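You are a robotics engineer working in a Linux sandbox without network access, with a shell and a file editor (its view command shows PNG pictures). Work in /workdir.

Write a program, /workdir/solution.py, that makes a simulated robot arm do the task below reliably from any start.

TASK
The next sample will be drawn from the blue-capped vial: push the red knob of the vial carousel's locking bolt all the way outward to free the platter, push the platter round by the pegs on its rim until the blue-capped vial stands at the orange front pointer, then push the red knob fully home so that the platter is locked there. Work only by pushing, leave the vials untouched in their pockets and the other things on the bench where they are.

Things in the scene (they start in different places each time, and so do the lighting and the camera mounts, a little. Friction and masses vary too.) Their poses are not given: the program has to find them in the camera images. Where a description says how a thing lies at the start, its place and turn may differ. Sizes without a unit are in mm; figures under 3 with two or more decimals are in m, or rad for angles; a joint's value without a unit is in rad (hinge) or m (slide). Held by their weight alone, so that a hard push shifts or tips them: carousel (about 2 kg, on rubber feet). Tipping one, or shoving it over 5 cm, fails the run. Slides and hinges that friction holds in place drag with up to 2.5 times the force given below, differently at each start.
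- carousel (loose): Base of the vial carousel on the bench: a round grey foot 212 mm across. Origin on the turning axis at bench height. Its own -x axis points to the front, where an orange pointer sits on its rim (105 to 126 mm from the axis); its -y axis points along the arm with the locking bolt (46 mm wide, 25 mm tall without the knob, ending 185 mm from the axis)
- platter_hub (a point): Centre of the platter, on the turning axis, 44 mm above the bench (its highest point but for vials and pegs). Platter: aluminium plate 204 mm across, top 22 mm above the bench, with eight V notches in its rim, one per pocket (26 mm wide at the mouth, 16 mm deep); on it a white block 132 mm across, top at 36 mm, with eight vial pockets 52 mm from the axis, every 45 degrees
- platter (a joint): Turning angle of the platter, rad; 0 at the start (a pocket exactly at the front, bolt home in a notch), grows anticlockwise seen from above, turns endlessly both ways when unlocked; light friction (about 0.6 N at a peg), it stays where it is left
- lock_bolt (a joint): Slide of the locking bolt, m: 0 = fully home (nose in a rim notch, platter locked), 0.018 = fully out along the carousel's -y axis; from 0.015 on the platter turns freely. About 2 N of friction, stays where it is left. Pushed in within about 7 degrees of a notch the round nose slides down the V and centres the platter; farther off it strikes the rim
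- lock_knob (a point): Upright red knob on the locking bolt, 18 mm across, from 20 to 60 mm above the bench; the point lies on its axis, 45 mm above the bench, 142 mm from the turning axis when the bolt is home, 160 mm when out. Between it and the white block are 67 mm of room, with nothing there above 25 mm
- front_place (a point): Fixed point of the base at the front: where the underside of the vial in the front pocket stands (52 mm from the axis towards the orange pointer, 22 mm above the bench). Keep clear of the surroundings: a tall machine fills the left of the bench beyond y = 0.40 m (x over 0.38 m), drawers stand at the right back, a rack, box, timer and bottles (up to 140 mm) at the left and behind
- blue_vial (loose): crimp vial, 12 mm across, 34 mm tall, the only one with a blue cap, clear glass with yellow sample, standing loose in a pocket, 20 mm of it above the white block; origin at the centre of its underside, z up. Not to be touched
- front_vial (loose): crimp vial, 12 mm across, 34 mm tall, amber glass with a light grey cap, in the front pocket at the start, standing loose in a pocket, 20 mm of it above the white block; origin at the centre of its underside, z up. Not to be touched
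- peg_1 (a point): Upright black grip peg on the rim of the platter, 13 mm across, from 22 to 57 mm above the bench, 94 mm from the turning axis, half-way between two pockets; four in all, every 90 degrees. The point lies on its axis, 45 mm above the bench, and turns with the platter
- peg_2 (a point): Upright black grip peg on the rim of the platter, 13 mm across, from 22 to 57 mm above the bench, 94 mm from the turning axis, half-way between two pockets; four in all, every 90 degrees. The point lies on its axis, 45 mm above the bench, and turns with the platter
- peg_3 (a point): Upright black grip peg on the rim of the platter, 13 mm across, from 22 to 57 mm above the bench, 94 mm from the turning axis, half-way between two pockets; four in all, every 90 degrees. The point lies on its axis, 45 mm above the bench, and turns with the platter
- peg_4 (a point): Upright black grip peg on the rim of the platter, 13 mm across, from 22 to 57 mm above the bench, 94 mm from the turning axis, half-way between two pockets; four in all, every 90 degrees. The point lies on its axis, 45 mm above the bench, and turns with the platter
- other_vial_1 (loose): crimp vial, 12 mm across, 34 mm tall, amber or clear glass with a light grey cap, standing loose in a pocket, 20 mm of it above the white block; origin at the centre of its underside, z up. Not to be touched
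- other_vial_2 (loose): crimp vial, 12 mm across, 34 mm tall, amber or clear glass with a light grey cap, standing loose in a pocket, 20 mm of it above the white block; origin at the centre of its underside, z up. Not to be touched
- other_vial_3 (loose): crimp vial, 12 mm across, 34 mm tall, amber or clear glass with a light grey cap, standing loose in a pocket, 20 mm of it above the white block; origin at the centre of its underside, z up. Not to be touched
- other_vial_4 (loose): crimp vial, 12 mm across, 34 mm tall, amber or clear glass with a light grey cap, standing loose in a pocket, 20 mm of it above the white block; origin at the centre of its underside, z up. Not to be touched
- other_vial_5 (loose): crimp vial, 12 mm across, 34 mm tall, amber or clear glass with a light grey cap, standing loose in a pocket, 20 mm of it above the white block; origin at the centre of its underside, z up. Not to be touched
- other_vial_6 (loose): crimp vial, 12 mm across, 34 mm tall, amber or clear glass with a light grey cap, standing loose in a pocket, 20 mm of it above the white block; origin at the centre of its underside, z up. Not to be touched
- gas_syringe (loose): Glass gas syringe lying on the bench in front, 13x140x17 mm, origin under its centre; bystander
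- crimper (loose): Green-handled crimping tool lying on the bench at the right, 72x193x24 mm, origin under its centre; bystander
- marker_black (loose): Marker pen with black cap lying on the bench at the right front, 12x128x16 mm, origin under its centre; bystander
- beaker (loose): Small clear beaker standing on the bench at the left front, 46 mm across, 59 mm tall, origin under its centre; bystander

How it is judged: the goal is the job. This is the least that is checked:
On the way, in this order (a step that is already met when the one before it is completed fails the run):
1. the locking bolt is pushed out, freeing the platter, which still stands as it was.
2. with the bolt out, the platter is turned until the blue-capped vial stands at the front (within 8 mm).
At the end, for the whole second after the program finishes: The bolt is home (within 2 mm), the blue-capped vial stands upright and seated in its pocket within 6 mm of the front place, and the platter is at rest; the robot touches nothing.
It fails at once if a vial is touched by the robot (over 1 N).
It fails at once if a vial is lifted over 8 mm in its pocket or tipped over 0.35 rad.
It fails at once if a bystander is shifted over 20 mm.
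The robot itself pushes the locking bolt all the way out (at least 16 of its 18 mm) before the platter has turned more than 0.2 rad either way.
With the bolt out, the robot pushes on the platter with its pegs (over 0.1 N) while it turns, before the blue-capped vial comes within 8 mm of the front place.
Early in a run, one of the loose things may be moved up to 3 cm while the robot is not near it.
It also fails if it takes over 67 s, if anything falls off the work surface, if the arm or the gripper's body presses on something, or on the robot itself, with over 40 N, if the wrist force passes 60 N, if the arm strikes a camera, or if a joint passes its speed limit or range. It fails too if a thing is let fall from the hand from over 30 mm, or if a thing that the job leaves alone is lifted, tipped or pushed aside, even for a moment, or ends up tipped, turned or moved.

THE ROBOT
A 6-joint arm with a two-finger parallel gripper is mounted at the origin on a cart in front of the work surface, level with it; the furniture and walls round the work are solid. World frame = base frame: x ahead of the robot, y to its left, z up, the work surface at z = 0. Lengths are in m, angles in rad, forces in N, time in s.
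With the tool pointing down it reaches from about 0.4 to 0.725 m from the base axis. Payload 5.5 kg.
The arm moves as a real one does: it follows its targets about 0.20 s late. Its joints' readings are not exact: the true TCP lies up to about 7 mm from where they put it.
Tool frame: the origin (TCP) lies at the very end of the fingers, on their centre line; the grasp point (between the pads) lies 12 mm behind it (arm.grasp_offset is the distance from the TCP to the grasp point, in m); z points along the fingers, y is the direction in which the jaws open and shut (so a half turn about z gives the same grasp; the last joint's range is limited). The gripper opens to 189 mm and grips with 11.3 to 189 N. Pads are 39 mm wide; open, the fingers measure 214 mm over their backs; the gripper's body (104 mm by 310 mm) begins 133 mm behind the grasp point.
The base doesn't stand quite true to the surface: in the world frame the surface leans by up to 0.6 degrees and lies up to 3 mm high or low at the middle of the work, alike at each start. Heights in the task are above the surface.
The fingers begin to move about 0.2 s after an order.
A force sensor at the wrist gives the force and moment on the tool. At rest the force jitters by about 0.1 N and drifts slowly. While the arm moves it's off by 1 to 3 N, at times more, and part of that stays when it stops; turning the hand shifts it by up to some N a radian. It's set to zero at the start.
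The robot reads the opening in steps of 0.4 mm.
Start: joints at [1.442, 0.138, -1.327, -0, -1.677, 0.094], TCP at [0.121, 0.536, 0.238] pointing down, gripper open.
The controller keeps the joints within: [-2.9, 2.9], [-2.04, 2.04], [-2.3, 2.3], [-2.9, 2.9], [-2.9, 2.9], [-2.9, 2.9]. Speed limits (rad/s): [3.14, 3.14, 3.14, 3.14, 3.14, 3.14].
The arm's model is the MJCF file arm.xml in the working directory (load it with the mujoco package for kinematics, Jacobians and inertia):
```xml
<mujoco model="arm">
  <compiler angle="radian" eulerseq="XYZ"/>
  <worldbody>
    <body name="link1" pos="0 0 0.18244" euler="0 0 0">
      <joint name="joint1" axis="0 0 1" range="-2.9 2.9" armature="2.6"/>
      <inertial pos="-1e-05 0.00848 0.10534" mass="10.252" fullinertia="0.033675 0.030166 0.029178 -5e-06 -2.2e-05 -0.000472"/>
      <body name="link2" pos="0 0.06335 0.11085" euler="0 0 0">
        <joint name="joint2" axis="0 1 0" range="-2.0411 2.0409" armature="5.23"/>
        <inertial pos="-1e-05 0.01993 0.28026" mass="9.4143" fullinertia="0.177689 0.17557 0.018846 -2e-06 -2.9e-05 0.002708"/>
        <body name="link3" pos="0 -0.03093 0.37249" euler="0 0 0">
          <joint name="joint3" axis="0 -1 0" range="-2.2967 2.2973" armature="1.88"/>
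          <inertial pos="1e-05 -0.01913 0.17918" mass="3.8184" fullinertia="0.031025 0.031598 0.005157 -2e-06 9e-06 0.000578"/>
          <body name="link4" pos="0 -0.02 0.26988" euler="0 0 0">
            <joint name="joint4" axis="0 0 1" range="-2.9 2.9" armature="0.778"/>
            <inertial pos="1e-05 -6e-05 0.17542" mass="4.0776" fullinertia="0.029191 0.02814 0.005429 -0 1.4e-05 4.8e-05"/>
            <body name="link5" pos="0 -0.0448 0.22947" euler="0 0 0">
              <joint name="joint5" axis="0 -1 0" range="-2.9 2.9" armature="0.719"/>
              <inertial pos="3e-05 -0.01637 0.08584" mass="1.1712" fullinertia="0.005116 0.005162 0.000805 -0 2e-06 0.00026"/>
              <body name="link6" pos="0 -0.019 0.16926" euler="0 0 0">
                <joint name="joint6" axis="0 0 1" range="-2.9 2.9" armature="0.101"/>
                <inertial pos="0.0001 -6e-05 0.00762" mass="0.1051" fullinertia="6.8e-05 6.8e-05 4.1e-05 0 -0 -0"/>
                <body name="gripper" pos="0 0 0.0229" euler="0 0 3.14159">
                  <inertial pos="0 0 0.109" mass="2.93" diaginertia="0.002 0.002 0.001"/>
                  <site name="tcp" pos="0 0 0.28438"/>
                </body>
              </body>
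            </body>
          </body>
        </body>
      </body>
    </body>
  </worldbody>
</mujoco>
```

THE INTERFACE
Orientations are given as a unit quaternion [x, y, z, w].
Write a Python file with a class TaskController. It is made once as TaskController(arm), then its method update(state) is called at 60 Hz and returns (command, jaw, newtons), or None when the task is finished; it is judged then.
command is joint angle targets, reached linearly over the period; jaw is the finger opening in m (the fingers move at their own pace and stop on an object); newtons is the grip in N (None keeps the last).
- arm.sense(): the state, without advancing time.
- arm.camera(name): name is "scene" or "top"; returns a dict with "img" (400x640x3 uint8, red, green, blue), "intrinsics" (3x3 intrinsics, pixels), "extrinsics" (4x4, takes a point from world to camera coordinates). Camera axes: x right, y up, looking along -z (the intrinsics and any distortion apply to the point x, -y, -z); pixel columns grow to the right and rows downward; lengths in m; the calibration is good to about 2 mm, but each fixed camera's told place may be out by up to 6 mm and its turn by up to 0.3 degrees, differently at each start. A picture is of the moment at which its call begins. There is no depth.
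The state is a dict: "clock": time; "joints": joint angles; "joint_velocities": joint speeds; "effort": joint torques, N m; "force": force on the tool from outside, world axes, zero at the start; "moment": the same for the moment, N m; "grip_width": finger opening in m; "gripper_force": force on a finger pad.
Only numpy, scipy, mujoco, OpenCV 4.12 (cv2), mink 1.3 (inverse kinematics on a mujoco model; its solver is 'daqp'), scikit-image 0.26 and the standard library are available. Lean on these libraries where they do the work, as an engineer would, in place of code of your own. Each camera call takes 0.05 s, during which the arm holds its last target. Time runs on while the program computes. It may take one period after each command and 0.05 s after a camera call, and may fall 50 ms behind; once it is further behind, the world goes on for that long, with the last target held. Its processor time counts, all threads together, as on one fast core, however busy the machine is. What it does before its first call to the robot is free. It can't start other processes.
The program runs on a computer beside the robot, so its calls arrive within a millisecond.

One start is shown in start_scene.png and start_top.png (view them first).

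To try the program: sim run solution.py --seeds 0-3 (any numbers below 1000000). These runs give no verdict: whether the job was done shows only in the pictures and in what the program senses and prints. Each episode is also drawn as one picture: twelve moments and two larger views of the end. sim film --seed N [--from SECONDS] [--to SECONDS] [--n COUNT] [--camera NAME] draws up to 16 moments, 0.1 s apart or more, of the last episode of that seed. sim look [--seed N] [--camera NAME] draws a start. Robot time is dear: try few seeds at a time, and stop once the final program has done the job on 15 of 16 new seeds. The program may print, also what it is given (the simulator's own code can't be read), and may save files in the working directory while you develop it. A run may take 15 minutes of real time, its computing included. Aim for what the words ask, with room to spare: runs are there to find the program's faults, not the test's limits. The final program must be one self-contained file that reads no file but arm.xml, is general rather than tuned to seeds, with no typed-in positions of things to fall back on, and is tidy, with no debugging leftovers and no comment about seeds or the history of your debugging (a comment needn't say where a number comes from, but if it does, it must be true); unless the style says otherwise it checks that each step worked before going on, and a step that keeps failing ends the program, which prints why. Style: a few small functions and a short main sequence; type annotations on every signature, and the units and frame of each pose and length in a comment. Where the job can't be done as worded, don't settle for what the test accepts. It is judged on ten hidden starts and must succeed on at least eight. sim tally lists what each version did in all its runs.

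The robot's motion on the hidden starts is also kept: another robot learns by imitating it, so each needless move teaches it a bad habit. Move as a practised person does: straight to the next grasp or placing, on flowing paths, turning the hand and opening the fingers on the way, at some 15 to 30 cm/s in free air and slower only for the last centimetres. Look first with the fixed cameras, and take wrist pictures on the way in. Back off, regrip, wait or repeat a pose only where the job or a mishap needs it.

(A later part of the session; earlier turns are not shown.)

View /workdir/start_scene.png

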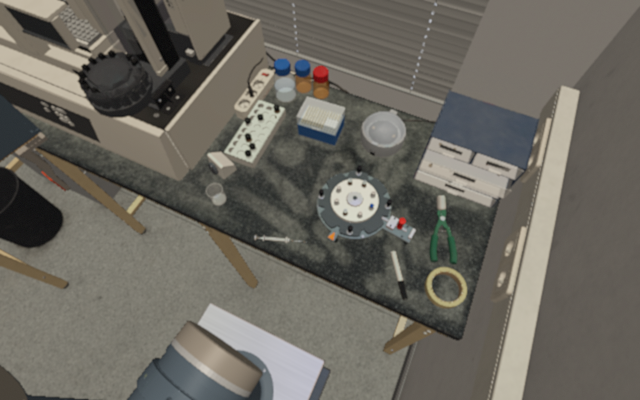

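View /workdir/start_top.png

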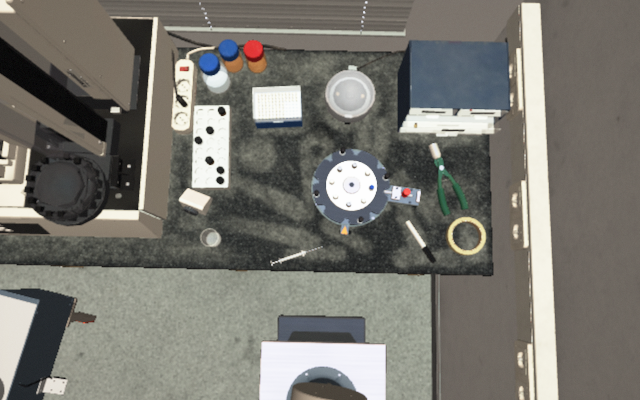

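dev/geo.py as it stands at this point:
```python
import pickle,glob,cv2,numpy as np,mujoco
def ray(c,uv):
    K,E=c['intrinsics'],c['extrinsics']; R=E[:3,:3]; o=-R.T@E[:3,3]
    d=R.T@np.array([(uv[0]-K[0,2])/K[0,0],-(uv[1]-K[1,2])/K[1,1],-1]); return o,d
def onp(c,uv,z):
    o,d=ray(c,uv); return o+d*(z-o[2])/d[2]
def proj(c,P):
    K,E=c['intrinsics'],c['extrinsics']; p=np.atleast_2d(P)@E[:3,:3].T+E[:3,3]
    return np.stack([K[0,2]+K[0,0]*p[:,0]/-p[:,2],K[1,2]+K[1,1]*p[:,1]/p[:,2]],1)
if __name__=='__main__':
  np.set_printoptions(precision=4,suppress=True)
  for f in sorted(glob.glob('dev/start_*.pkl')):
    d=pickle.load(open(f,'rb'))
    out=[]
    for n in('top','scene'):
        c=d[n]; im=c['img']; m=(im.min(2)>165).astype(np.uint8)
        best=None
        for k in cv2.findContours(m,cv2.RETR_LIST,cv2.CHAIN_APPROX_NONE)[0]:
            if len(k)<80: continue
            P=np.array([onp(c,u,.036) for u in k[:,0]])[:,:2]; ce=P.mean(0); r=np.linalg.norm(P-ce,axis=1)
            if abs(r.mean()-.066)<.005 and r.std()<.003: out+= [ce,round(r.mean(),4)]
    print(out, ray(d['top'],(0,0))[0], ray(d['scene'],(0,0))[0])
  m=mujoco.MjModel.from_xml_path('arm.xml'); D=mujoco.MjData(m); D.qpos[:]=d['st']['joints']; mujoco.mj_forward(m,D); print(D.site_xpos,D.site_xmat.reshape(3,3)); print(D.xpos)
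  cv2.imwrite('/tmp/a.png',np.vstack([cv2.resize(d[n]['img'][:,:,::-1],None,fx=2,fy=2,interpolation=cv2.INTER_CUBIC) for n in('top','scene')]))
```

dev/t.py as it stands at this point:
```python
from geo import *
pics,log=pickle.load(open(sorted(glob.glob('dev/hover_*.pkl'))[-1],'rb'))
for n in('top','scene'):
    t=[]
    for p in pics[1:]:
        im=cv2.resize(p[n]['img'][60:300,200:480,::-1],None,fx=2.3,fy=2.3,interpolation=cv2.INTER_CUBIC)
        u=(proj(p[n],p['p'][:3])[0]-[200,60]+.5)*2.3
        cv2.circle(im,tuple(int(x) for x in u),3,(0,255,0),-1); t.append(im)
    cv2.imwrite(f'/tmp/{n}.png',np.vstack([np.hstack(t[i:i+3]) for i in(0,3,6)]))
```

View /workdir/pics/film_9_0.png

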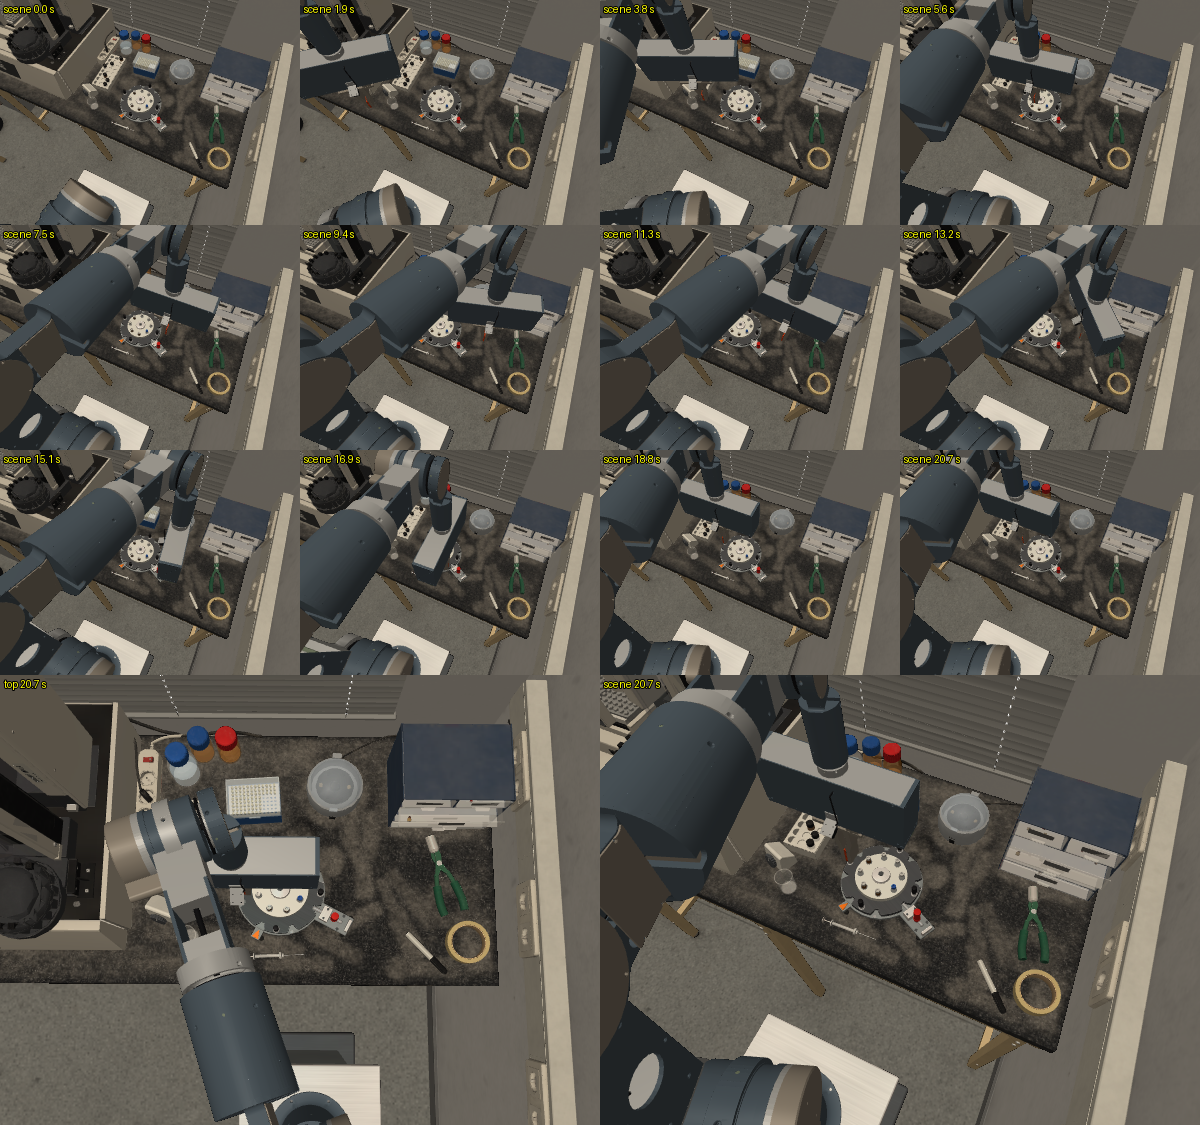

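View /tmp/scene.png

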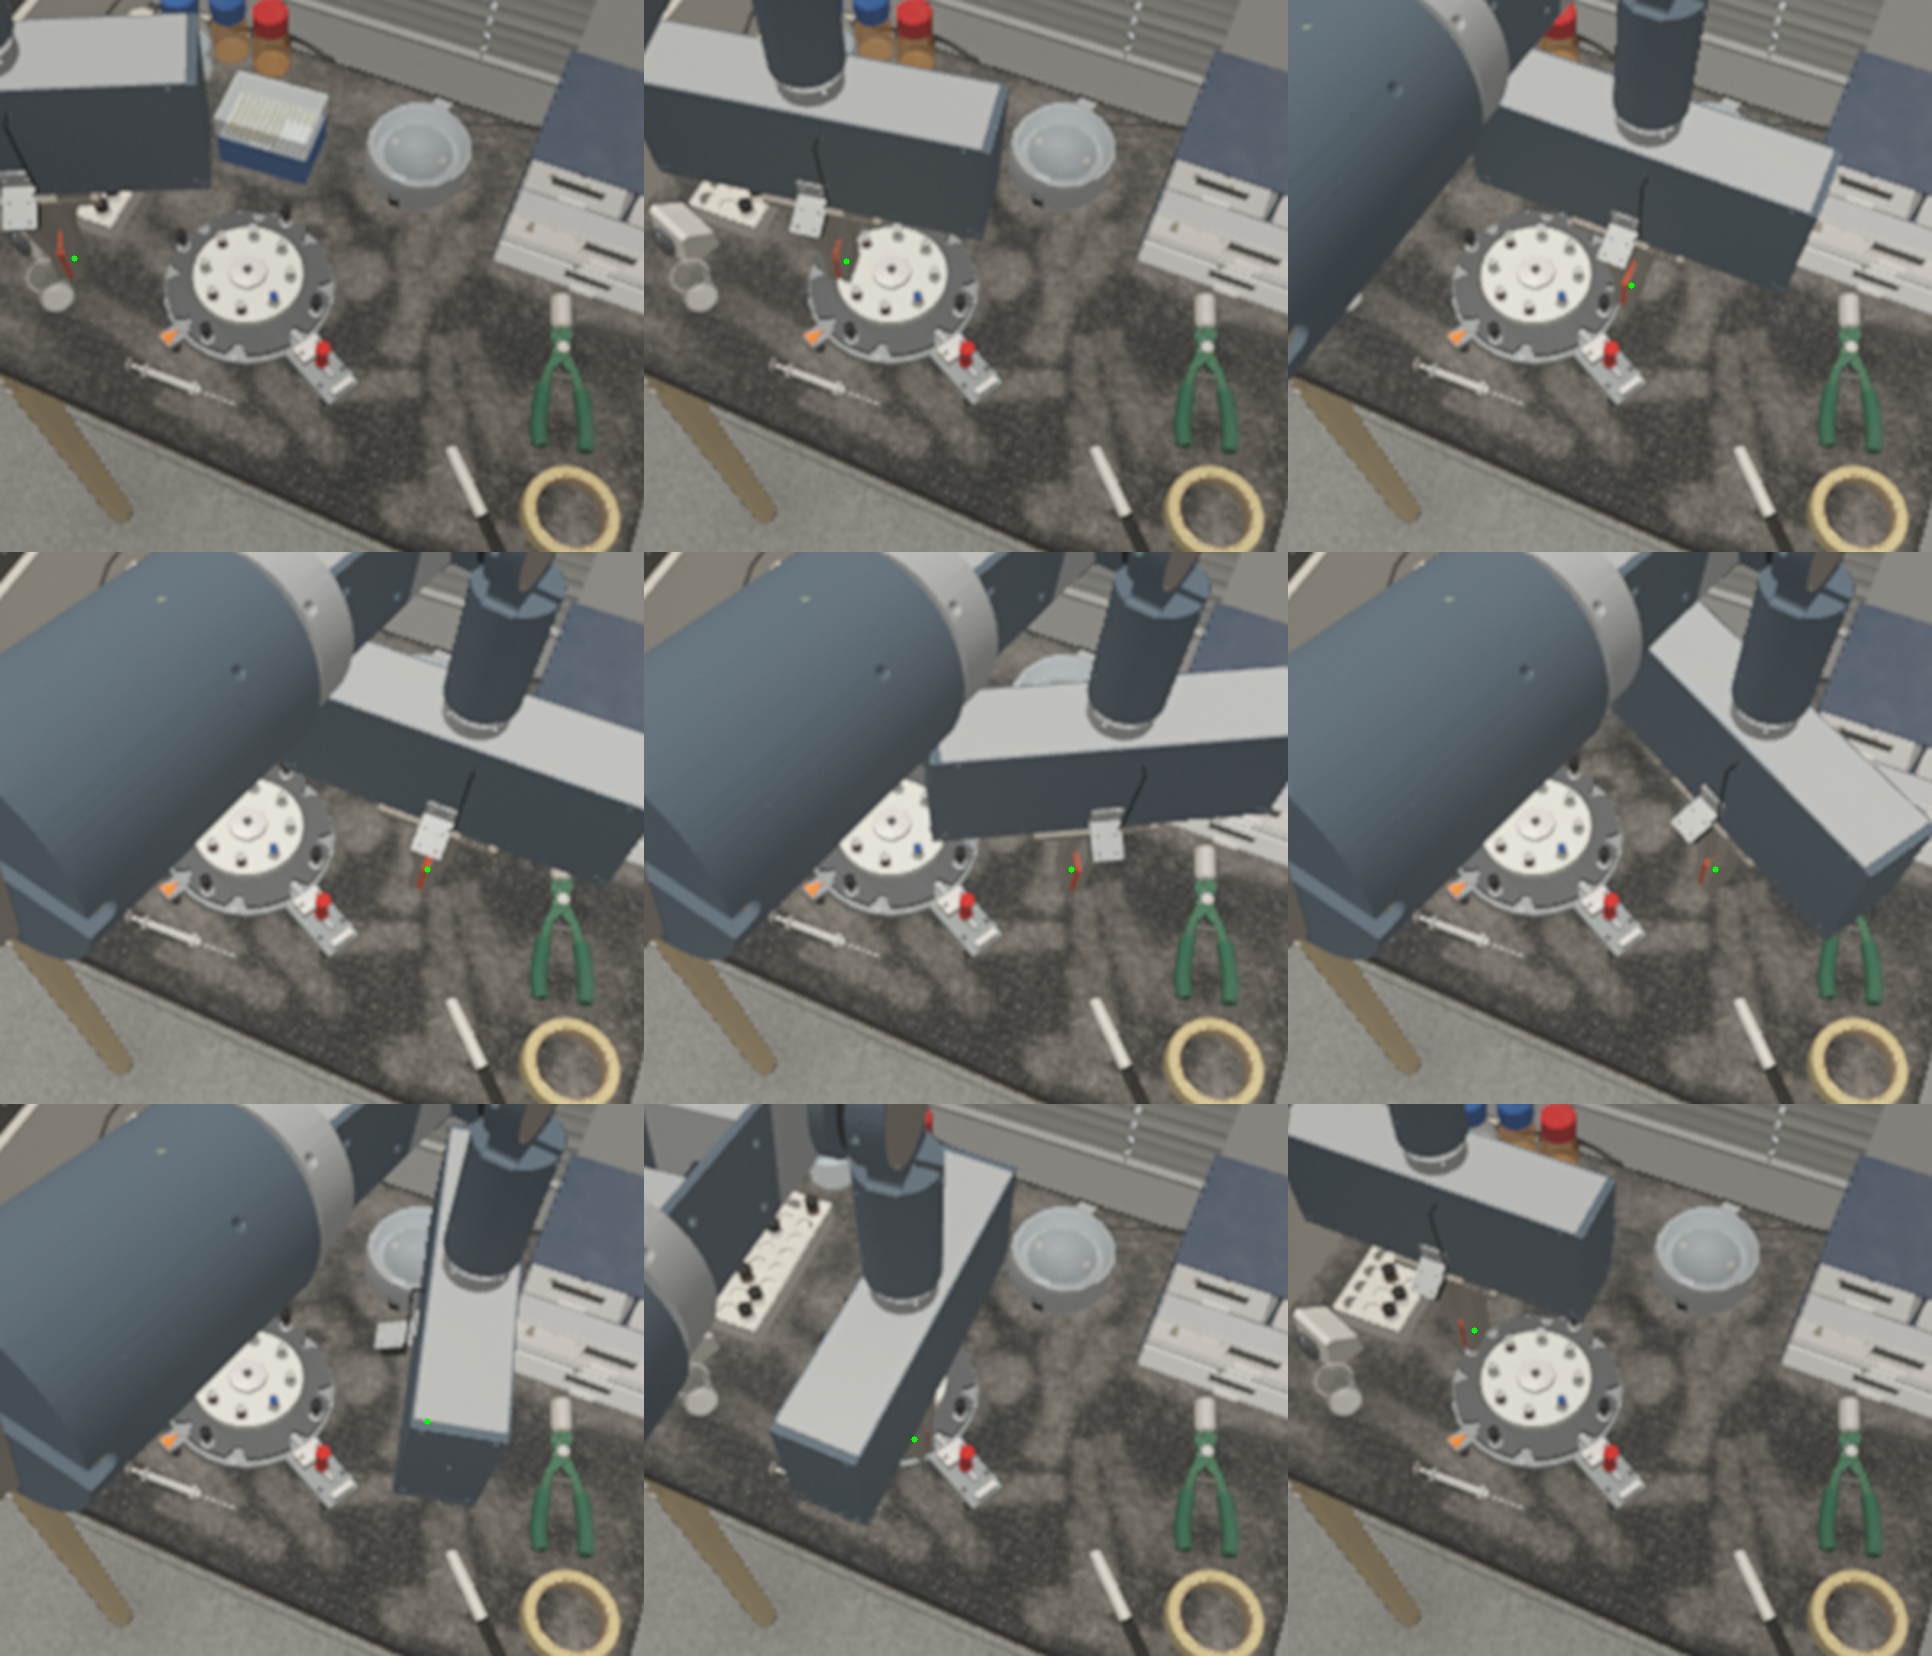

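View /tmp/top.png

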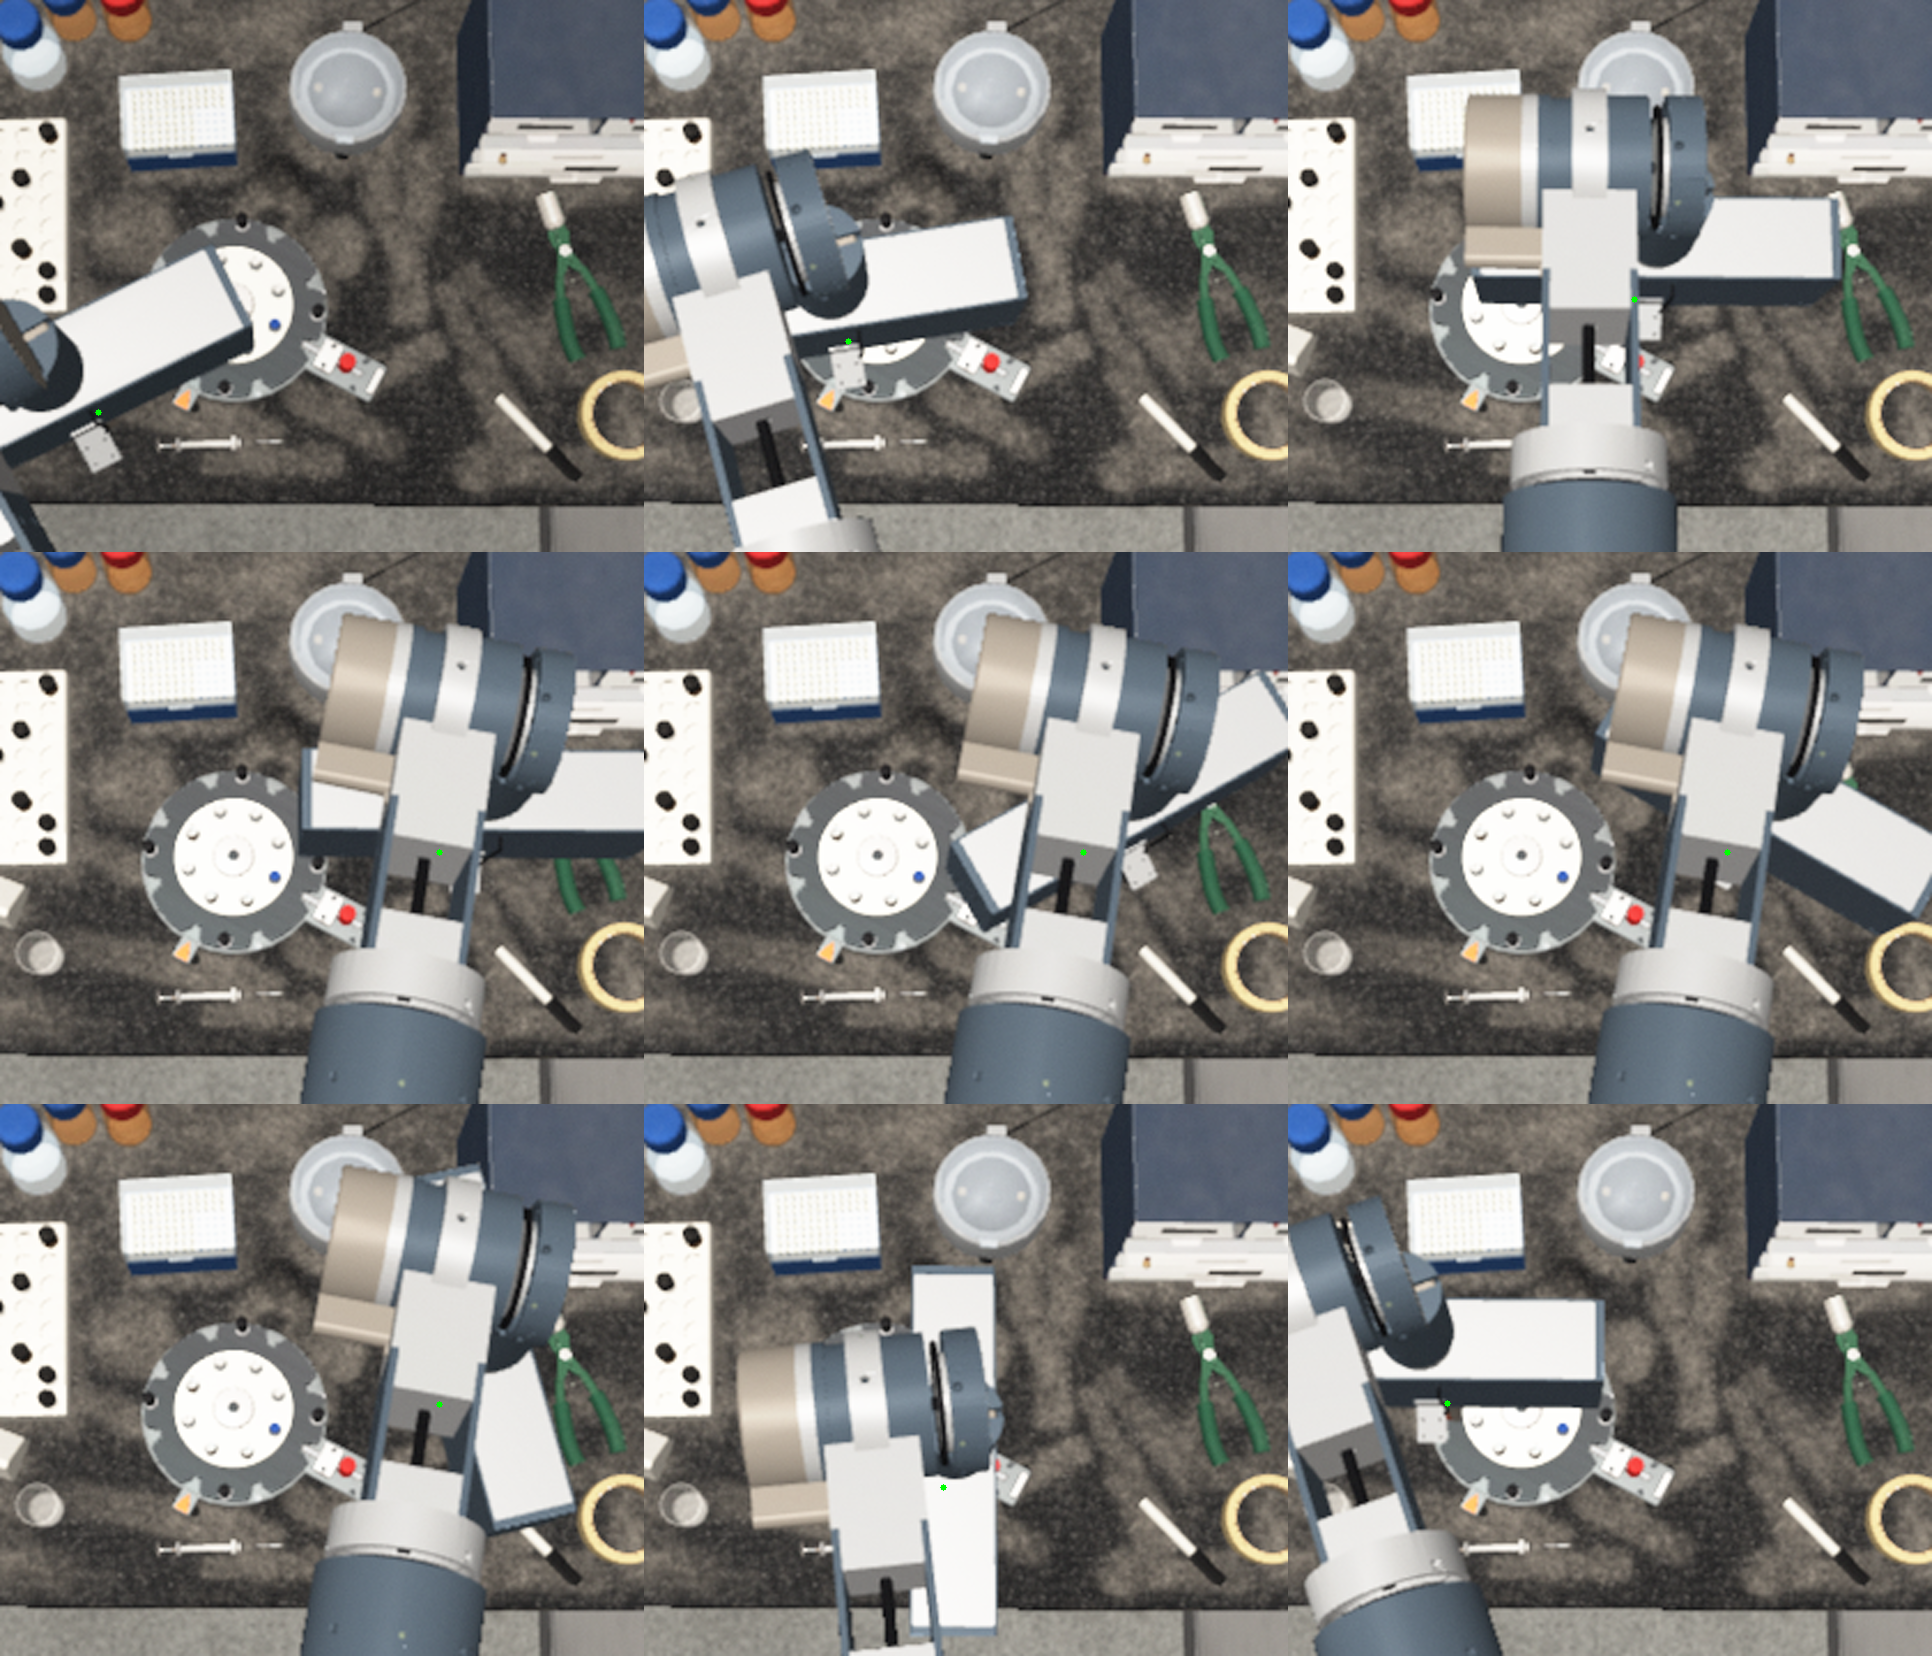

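```bash
cd /workdir; cat > dev/t.py <<'E'
from geo import *
import matplotlib; matplotlib.use('Agg')
E
python dev/t.py; cat > dev/t.py <<'E'
from geo import *
np.set_printoptions(precision=4,suppress=True,linewidth=160)
pics,log=pickle.load(open(sorted(glob.glob('dev/hover_*.pkl'))[-1],'rb'))
t=[]
for i in(1,2,3,4,5,6,8,9):
    p=pics[i]; n='scene'
    u=proj(p[n],p['p'][:3])[0]; x,y=u.astype(int)-[25,35]
    im=cv2.resize(p[n]['img'][y:y+50,x:x+50,::-1],None,fx=10,fy=10,interpolation=cv2.INTER_CUBIC)
    im=cv2.convertScaleAbs(im,alpha=1.8)
    a=p['p'][3]; Y=np.array([np.cos(a),np.sin(a),0]); X=np.array([-np.sin(a),np.cos(a),0])
    for z in(0,.04):
      P=[p['p'][:3]+X*.0195*a+Y*.0125*b+[0,0,z] for a,b in((1,1),(1,-1),(-1,-1),(-1,1))]
      cv2.polylines(im,[((proj(p[n],np.array(P))-[x,y]+.5)*10).astype(np.int32)],True,(0,255,0))
    t.append(im)
cv2.imwrite('/tmp/a.png',np.vstack([np.hstack(t[:4]),np.hstack(t[4:])]))
m=mujoco.MjModel.from_xml_path('arm.xml'); D=mujoco.MjData(m)
for st,q,p in log[:480:8]:
    D.qpos[:]=st['joints']; mujoco.mj_kinematics(m,D)
    print(round(st['clock'],2),p[:3],(D.site_xpos[0]-p[:3])*1e3,st['force'],st['moment'],round(st['grip_width'],4))
for p in pics:
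    st=p['st'];D.qpos[:]=st['joints']; mujoco.mj_kinematics(m,D); print((D.site_xpos[0]-p['p'][:3])*1e3,st['force'],st['moment'],round(st['grip_width'],4))
E
python dev/t.py; sim film --seed 0 --from 4.5 --to 6 --n 2 --camera scene
```

View /tmp/a.png

```text
0.0 [0.1214 0.5362 0.238 ] [0.0336 0.0437 0.0526] [0. 0. 0.] [-0.0001 -0.001   0.0006] 0.1885
0.23 [0.1218 0.5357 0.238 ] [-0.3596  0.5636  0.0592] [-0.0253 -0.0272 -0.1043] [-0.0047 -0.0063  0.0086] 0.1885
0.37 [0.1241 0.5322 0.2378] [-2.6947  4.0551  0.9318] [-0.2421  0.1128 -0.3873] [ 0.0109 -0.0079 -0.0209] 0.1785
0.5 [0.1299 0.524  0.2372] [-7.5559 10.3072  2.0235] [-0.7646  0.4919  0.1316] [ 0.0549  0.068  -0.0143] 0.1414
0.63 [0.1398 0.5099 0.2363] [-13.097   18.2072   1.9815] [-0.9951  1.3366 -0.4214] [ 0.101   0.0721 -0.017 ] 0.1017
0.77 [0.1542 0.4899 0.2347] [-19.3446  26.8615   2.4887] [-1.8364  0.8266  0.6939] [ 0.1238  0.0799 -0.0017] 0.0618
0.9 [0.1732 0.4644 0.2323] [-25.8726  35.4012   3.5135] [-1.1606  0.6414 -0.114 ] [ 0.1076  0.0747 -0.0198] 0.0218
1.03 [0.1963 0.4346 0.2291] [-32.179   42.9145   4.9794] [-0.3025  1.3879  0.7548] [0.0965 0.0774 0.0034] 0.0014
1.17 [0.2228 0.402  0.2248] [-37.6594  48.6192   6.5897] [ 0.0499  0.5469 -0.5026] [0.0775 0.055  0.0064] 0.0004
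1.3 [0.2517 0.368  0.2197] [-41.88    51.9473   8.119 ] [-0.9289  0.0658 -0.1361] [0.0182 0.0337 0.0007] 0.0004
1.43 [0.2819 0.3344 0.2137] [-44.4484  52.7684   9.4086] [ 0.7328 -0.9514 -0.1613] [-0.0243 -0.0109  0.0035] 0.0004
1.57 [0.3118 0.3027 0.2073] [-45.1386  51.1939  10.2765] [ 0.233  -0.437   0.0915] [-0.0366 -0.0335 -0.0036] 0.0004
1.7 [0.34   0.2742 0.2007] [-43.7801  47.4215  10.6074] [ 1.2471 -0.8142 -0.1968] [-0.0811 -0.0637 -0.0168] 0.0004
1.83 [0.3652 0.2498 0.1945] [-40.3512  41.7709  10.461 ] [ 1.7129 -0.9087 -0.969 ] [-0.1112 -0.1172 -0.0046] 0.0004
1.97 [0.3861 0.2303 0.1892] [-34.683   35.0079  11.2867] [ 2.646  -2.0959  0.0663] [-0.147  -0.1272 -0.0169] 0.0004
2.1 [0.402  0.2159 0.1849] [-28.5339  26.4475   8.8331] [ 2.163  -1.5387  0.7813] [-0.1487 -0.1727 -0.005 ] 0.0004
2.23 [0.4125 0.2066 0.1821] [-23.1317  16.661    3.867 ] [ 2.2506 -1.3893 -0.0593] [-0.1557 -0.1849 -0.0019] 0.0004
2.37 [0.418  0.2017 0.1805] [-16.0305   8.9212   1.0552] [ 1.6099 -1.9222 -0.9587] [-0.1846 -0.1477 -0.0191] 0.0004
2.5 [0.4199 0.2001 0.18  ] [-7.9543  4.1003  0.3824] [ 2.1552 -1.7991 -0.2172] [-0.1188 -0.1866 -0.0205] 0.0004
2.63 [0.42 0.2  0.18] [-2.9982  1.2321 -0.0702] [ 1.9984 -1.3732  0.0001] [-0.1005 -0.145  -0.0229] 0.0004
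2.77 [0.42 0.2  0.18] [-1.0412  0.3142 -0.1152] [ 2.0032 -0.864  -0.3834] [-0.0766 -0.1012 -0.0066] 0.0004
2.9 [0.42 0.2  0.18] [-0.4242  0.1234 -0.0747] [ 1.8617 -1.3187 -0.1147] [-0.0541 -0.0804  0.0075] 0.0004
3.03 [0.42 0.2  0.18] [-0.1739  0.1164 -0.0412] [ 1.6826 -1.3151 -0.2966] [-0.0726 -0.0658 -0.0204] 0.0004
3.17 [0.42 0.2  0.18] [-0.0928  0.0785 -0.0247] [ 1.4063 -1.0386 -0.3433] [-0.0557 -0.0826  0.0119] 0.0004
3.4 [0.4207 0.1991 0.1795] [-0.7532  0.9528  0.5449] [ 1.6667 -1.1118 -0.0497] [-0.0526 -0.0787 -0.0099] 0.0004
3.53 [0.4272 0.1909 0.1746] [-6.6345  8.5163  5.1773] [ 1.1393 -0.1625  0.0455] [ 0.0202  0.0106 -0.0216] 0.0004
3.67 [0.4417 0.1728 0.1637] [-16.1214  22.0484  13.958 ] [0.1919 0.152  0.4157] [ 0.1     0.0887 -0.0061] 0.0004
3.8 [0.4613 0.1484 0.149 ] [-23.2868  34.2127  22.4484] [ 1.0379 -0.2277  1.1977] [0.0843 0.0464 0.004 ] 0.0004
3.93 [0.4804 0.1244 0.1347] [-24.9528  38.3008  25.5127] [ 1.0267 -0.309  -0.1697] [-0.0036 -0.0421 -0.0169] 0.0004
4.07 [0.494  0.1075 0.1245] [-21.2331  31.6059  20.4952] [ 2.5897 -2.3645  1.1784] [-0.1542 -0.1598 -0.014 ] 0.0004
4.2 [0.4996 0.1005 0.1203] [-14.1657  17.5444   9.903 ] [ 3.1928 -3.7896 -1.3699] [-0.2824 -0.2106 -0.026 ] 0.0004
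4.33 [0.5  0.1  0.12] [-5.6728  5.9278  2.8156] [ 2.5059 -3.151  -1.0319] [-0.2627 -0.2192 -0.02  ] 0.0004
4.47 [0.5  0.1  0.12] [-1.754   1.5568  0.6531] [ 2.2111 -2.0755 -0.6676] [-0.1629 -0.1536 -0.0149] 0.0004
4.6 [0.5  0.1  0.12] [-0.5276  0.5232  0.2021] [ 2.1306 -1.7404  0.0019] [-0.1013 -0.1082 -0.0197] 0.0004
4.73 [0.5  0.1  0.12] [-0.153   0.3124  0.1134] [ 1.9206 -1.9781  0.0458] [-0.0994 -0.1005 -0.0209] 0.0004
4.87 [0.5  0.1  0.12] [-0.0472  0.2148  0.079 ] [ 1.7048 -1.8524  0.1663] [-0.0986 -0.0835 -0.0244] 0.0004
5.1 [0.5002 0.0994 0.1199] [-0.2481  0.7268  0.1342] [ 1.7654 -1.8426 -0.1158] [-0.0944 -0.0724 -0.0254] 0.0004
5.23 [0.5022 0.0933 0.1187] [-2.0831  6.3494  1.2857] [ 1.691  -1.4967  0.1801] [-0.0271 -0.06   -0.0313] 0.0004
5.37 [0.5072 0.0783 0.1157] [-5.7752 17.4713  3.4943] [ 1.5439 -0.5489  0.4519] [ 0.0614 -0.0476 -0.0177] 0.0004
5.5 [0.515  0.0551 0.111 ] [-9.8047 29.9853  5.9976] [ 0.8335 -0.8129  0.084 ] [ 0.0664 -0.0291 -0.0215] 0.0004
5.63 [0.5244 0.0268 0.1054] [-12.8254  39.4585   7.8668] [ 0.8234 -0.4472  0.2077] [ 0.0198 -0.0576 -0.0169] 0.0004
5.77 [ 0.5339 -0.0017  0.0997] [-13.9143  43.1411   8.5857] [ 2.2805 -1.999   0.1259] [-0.0465 -0.0724 -0.0237] 0.0004
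5.9 [ 0.5419 -0.0258  0.0948] [-12.7675  39.7893   7.895 ] [ 2.0046 -3.3551  0.6267] [-0.1561 -0.1037 -0.0186] 0.0004
6.03 [ 0.5473 -0.0419  0.0916] [-9.7484 30.1843  5.9377] [ 2.5032 -3.0563  0.0734] [-0.2192 -0.1332 -0.0208] 0.0004
6.17 [ 0.5497 -0.049   0.0902] [-5.723  17.3408  3.3589] [ 1.8696 -3.7694  0.2026] [-0.2892 -0.1611 -0.023 ] 0.0004
6.3 [ 0.55 -0.05  0.09] [-2.2158  6.5364  1.2409] [ 1.8588 -3.8191 -0.2464] [-0.2673 -0.1378 -0.0208] 0.0004
6.43 [ 0.55 -0.05  0.09] [-0.6302  1.8834  0.3772] [ 1.8638 -2.8104 -0.1551] [-0.193  -0.1062 -0.0197] 0.0004
6.57 [ 0.55 -0.05  0.09] [-0.1295  0.6544  0.174 ] [ 1.8159 -2.5986 -0.233 ] [-0.1345 -0.0949 -0.0022] 0.0004
6.7 [ 0.55 -0.05  0.09] [-0.0014  0.3499  0.1042] [ 1.9499 -2.1127  0.0638] [-0.1194 -0.1013 -0.0218] 0.0004
6.83 [ 0.55 -0.05  0.09] [0.0067 0.2195 0.0566] [ 1.5691 -1.9613  0.1543] [-0.1155 -0.0975 -0.0229] 0.0004
7.07 [ 0.55   -0.0503  0.09  ] [0.0096 0.3547 0.0111] [ 1.8508 -2.118   0.0723] [-0.1214 -0.081  -0.0208] 0.0004
7.2 [ 0.55   -0.0561  0.09  ] [0.0251 5.8394 0.0181] [ 1.8363 -1.4035 -0.0965] [-0.0425 -0.0968 -0.0276] 0.0004
7.33 [ 0.55   -0.0718  0.09  ] [ 0.0874 18.1194  0.0106] [ 1.9607 -0.9232 -0.2232] [ 0.0447 -0.0822 -0.0253] 0.0004
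7.47 [ 0.55   -0.0952  0.09  ] [ 0.3705 30.4121  0.0136] [ 1.677  -0.4723 -0.0017] [ 0.0593 -0.0861 -0.0348] 0.0004
7.6 [ 0.55 -0.12  0.09] [ 0.9188 36.0321  0.0121] [ 1.9189 -1.2783 -0.377 ] [-0.0433 -0.0883 -0.0197] 0.0004
7.73 [ 0.55   -0.1392  0.09  ] [ 1.6354 32.0358 -0.026 ] [ 1.7041 -1.8381  0.1174] [-0.1595 -0.0664 -0.023 ] 0.0004
7.87 [ 0.55   -0.1486  0.09  ] [ 1.7899 20.3047 -0.0236] [ 2.2661 -3.4003  0.3819] [-0.2774 -0.1074 -0.0254] 0.0004
8.0 [ 0.55 -0.15  0.09] [ 0.8516  7.896  -0.0602] [ 1.5401 -3.6873 -0.0074] [-0.3048 -0.0782 -0.0252] 0.0004
8.13 [ 0.55 -0.15  0.09] [ 0.447   2.1909 -0.014 ] [ 1.9904 -2.9442 -0.2924] [-0.199  -0.0906 -0.0258] 0.0004
8.27 [ 0.55 -0.15  0.09] [0.2782 0.6598 0.0161] [ 1.8802 -2.1486  0.0454] [-0.1518 -0.0805 -0.0136] 0.0004
[0.0336 0.0437 0.0526] [0. 0. 0.] [-0.0001 -0.001   0.0006] 0.1885
[-0.0888  0.0758 -0.0152] [ 1.5767 -1.2478  0.0056] [-0.0641 -0.0733 -0.0214] 0.0004
[-0.0544  0.1897  0.055 ] [ 1.8877 -1.6945 -0.112 ] [-0.088  -0.0914 -0.0263] 0.0004
[0.0029 0.1743 0.0118] [ 1.6318 -2.3123  0.2637] [-0.1225 -0.096  -0.0124] 0.0004
[0.0898 0.1701 0.0093] [ 1.8773 -2.2226  0.1372] [-0.1343 -0.0772 -0.0352] 0.0004
[ 0.0073  0.0587 -0.0098] [ 1.5826 -1.1975  0.247 ] [-0.1019 -0.0906 -0.0202] 0.0004
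[0.0168 0.0508 0.0013] [ 1.6779 -3.2945 -0.3202] [-0.1632 -0.0888 -0.0327] 0.0004
[0.0219 0.0421 0.0002] [ 0.2432 -4.3469  0.0884] [-0.2117 -0.0234 -0.0455] 0.0004
[ 0.0211 -0.4815  0.1097] [-0.2628 -4.8198 -0.1325] [-0.1919 -0.011  -0.0538] 0.0004
[ 0.1083 -0.3918 -0.0255] [ 1.753  -2.5734 -0.0327] [-0.1053 -0.0826 -0.0191] 0.0004
picture: /workdir/pics/part_0_0.png
Traceback (most recent call last):
  File "/workdir/dev/t.py", line 2, in <module>
    import matplotlib; matplotlib.use('Agg')
    ^^^^^^^^^^^^^^^^^
ModuleNotFoundError: No module named 'matplotlib'
```

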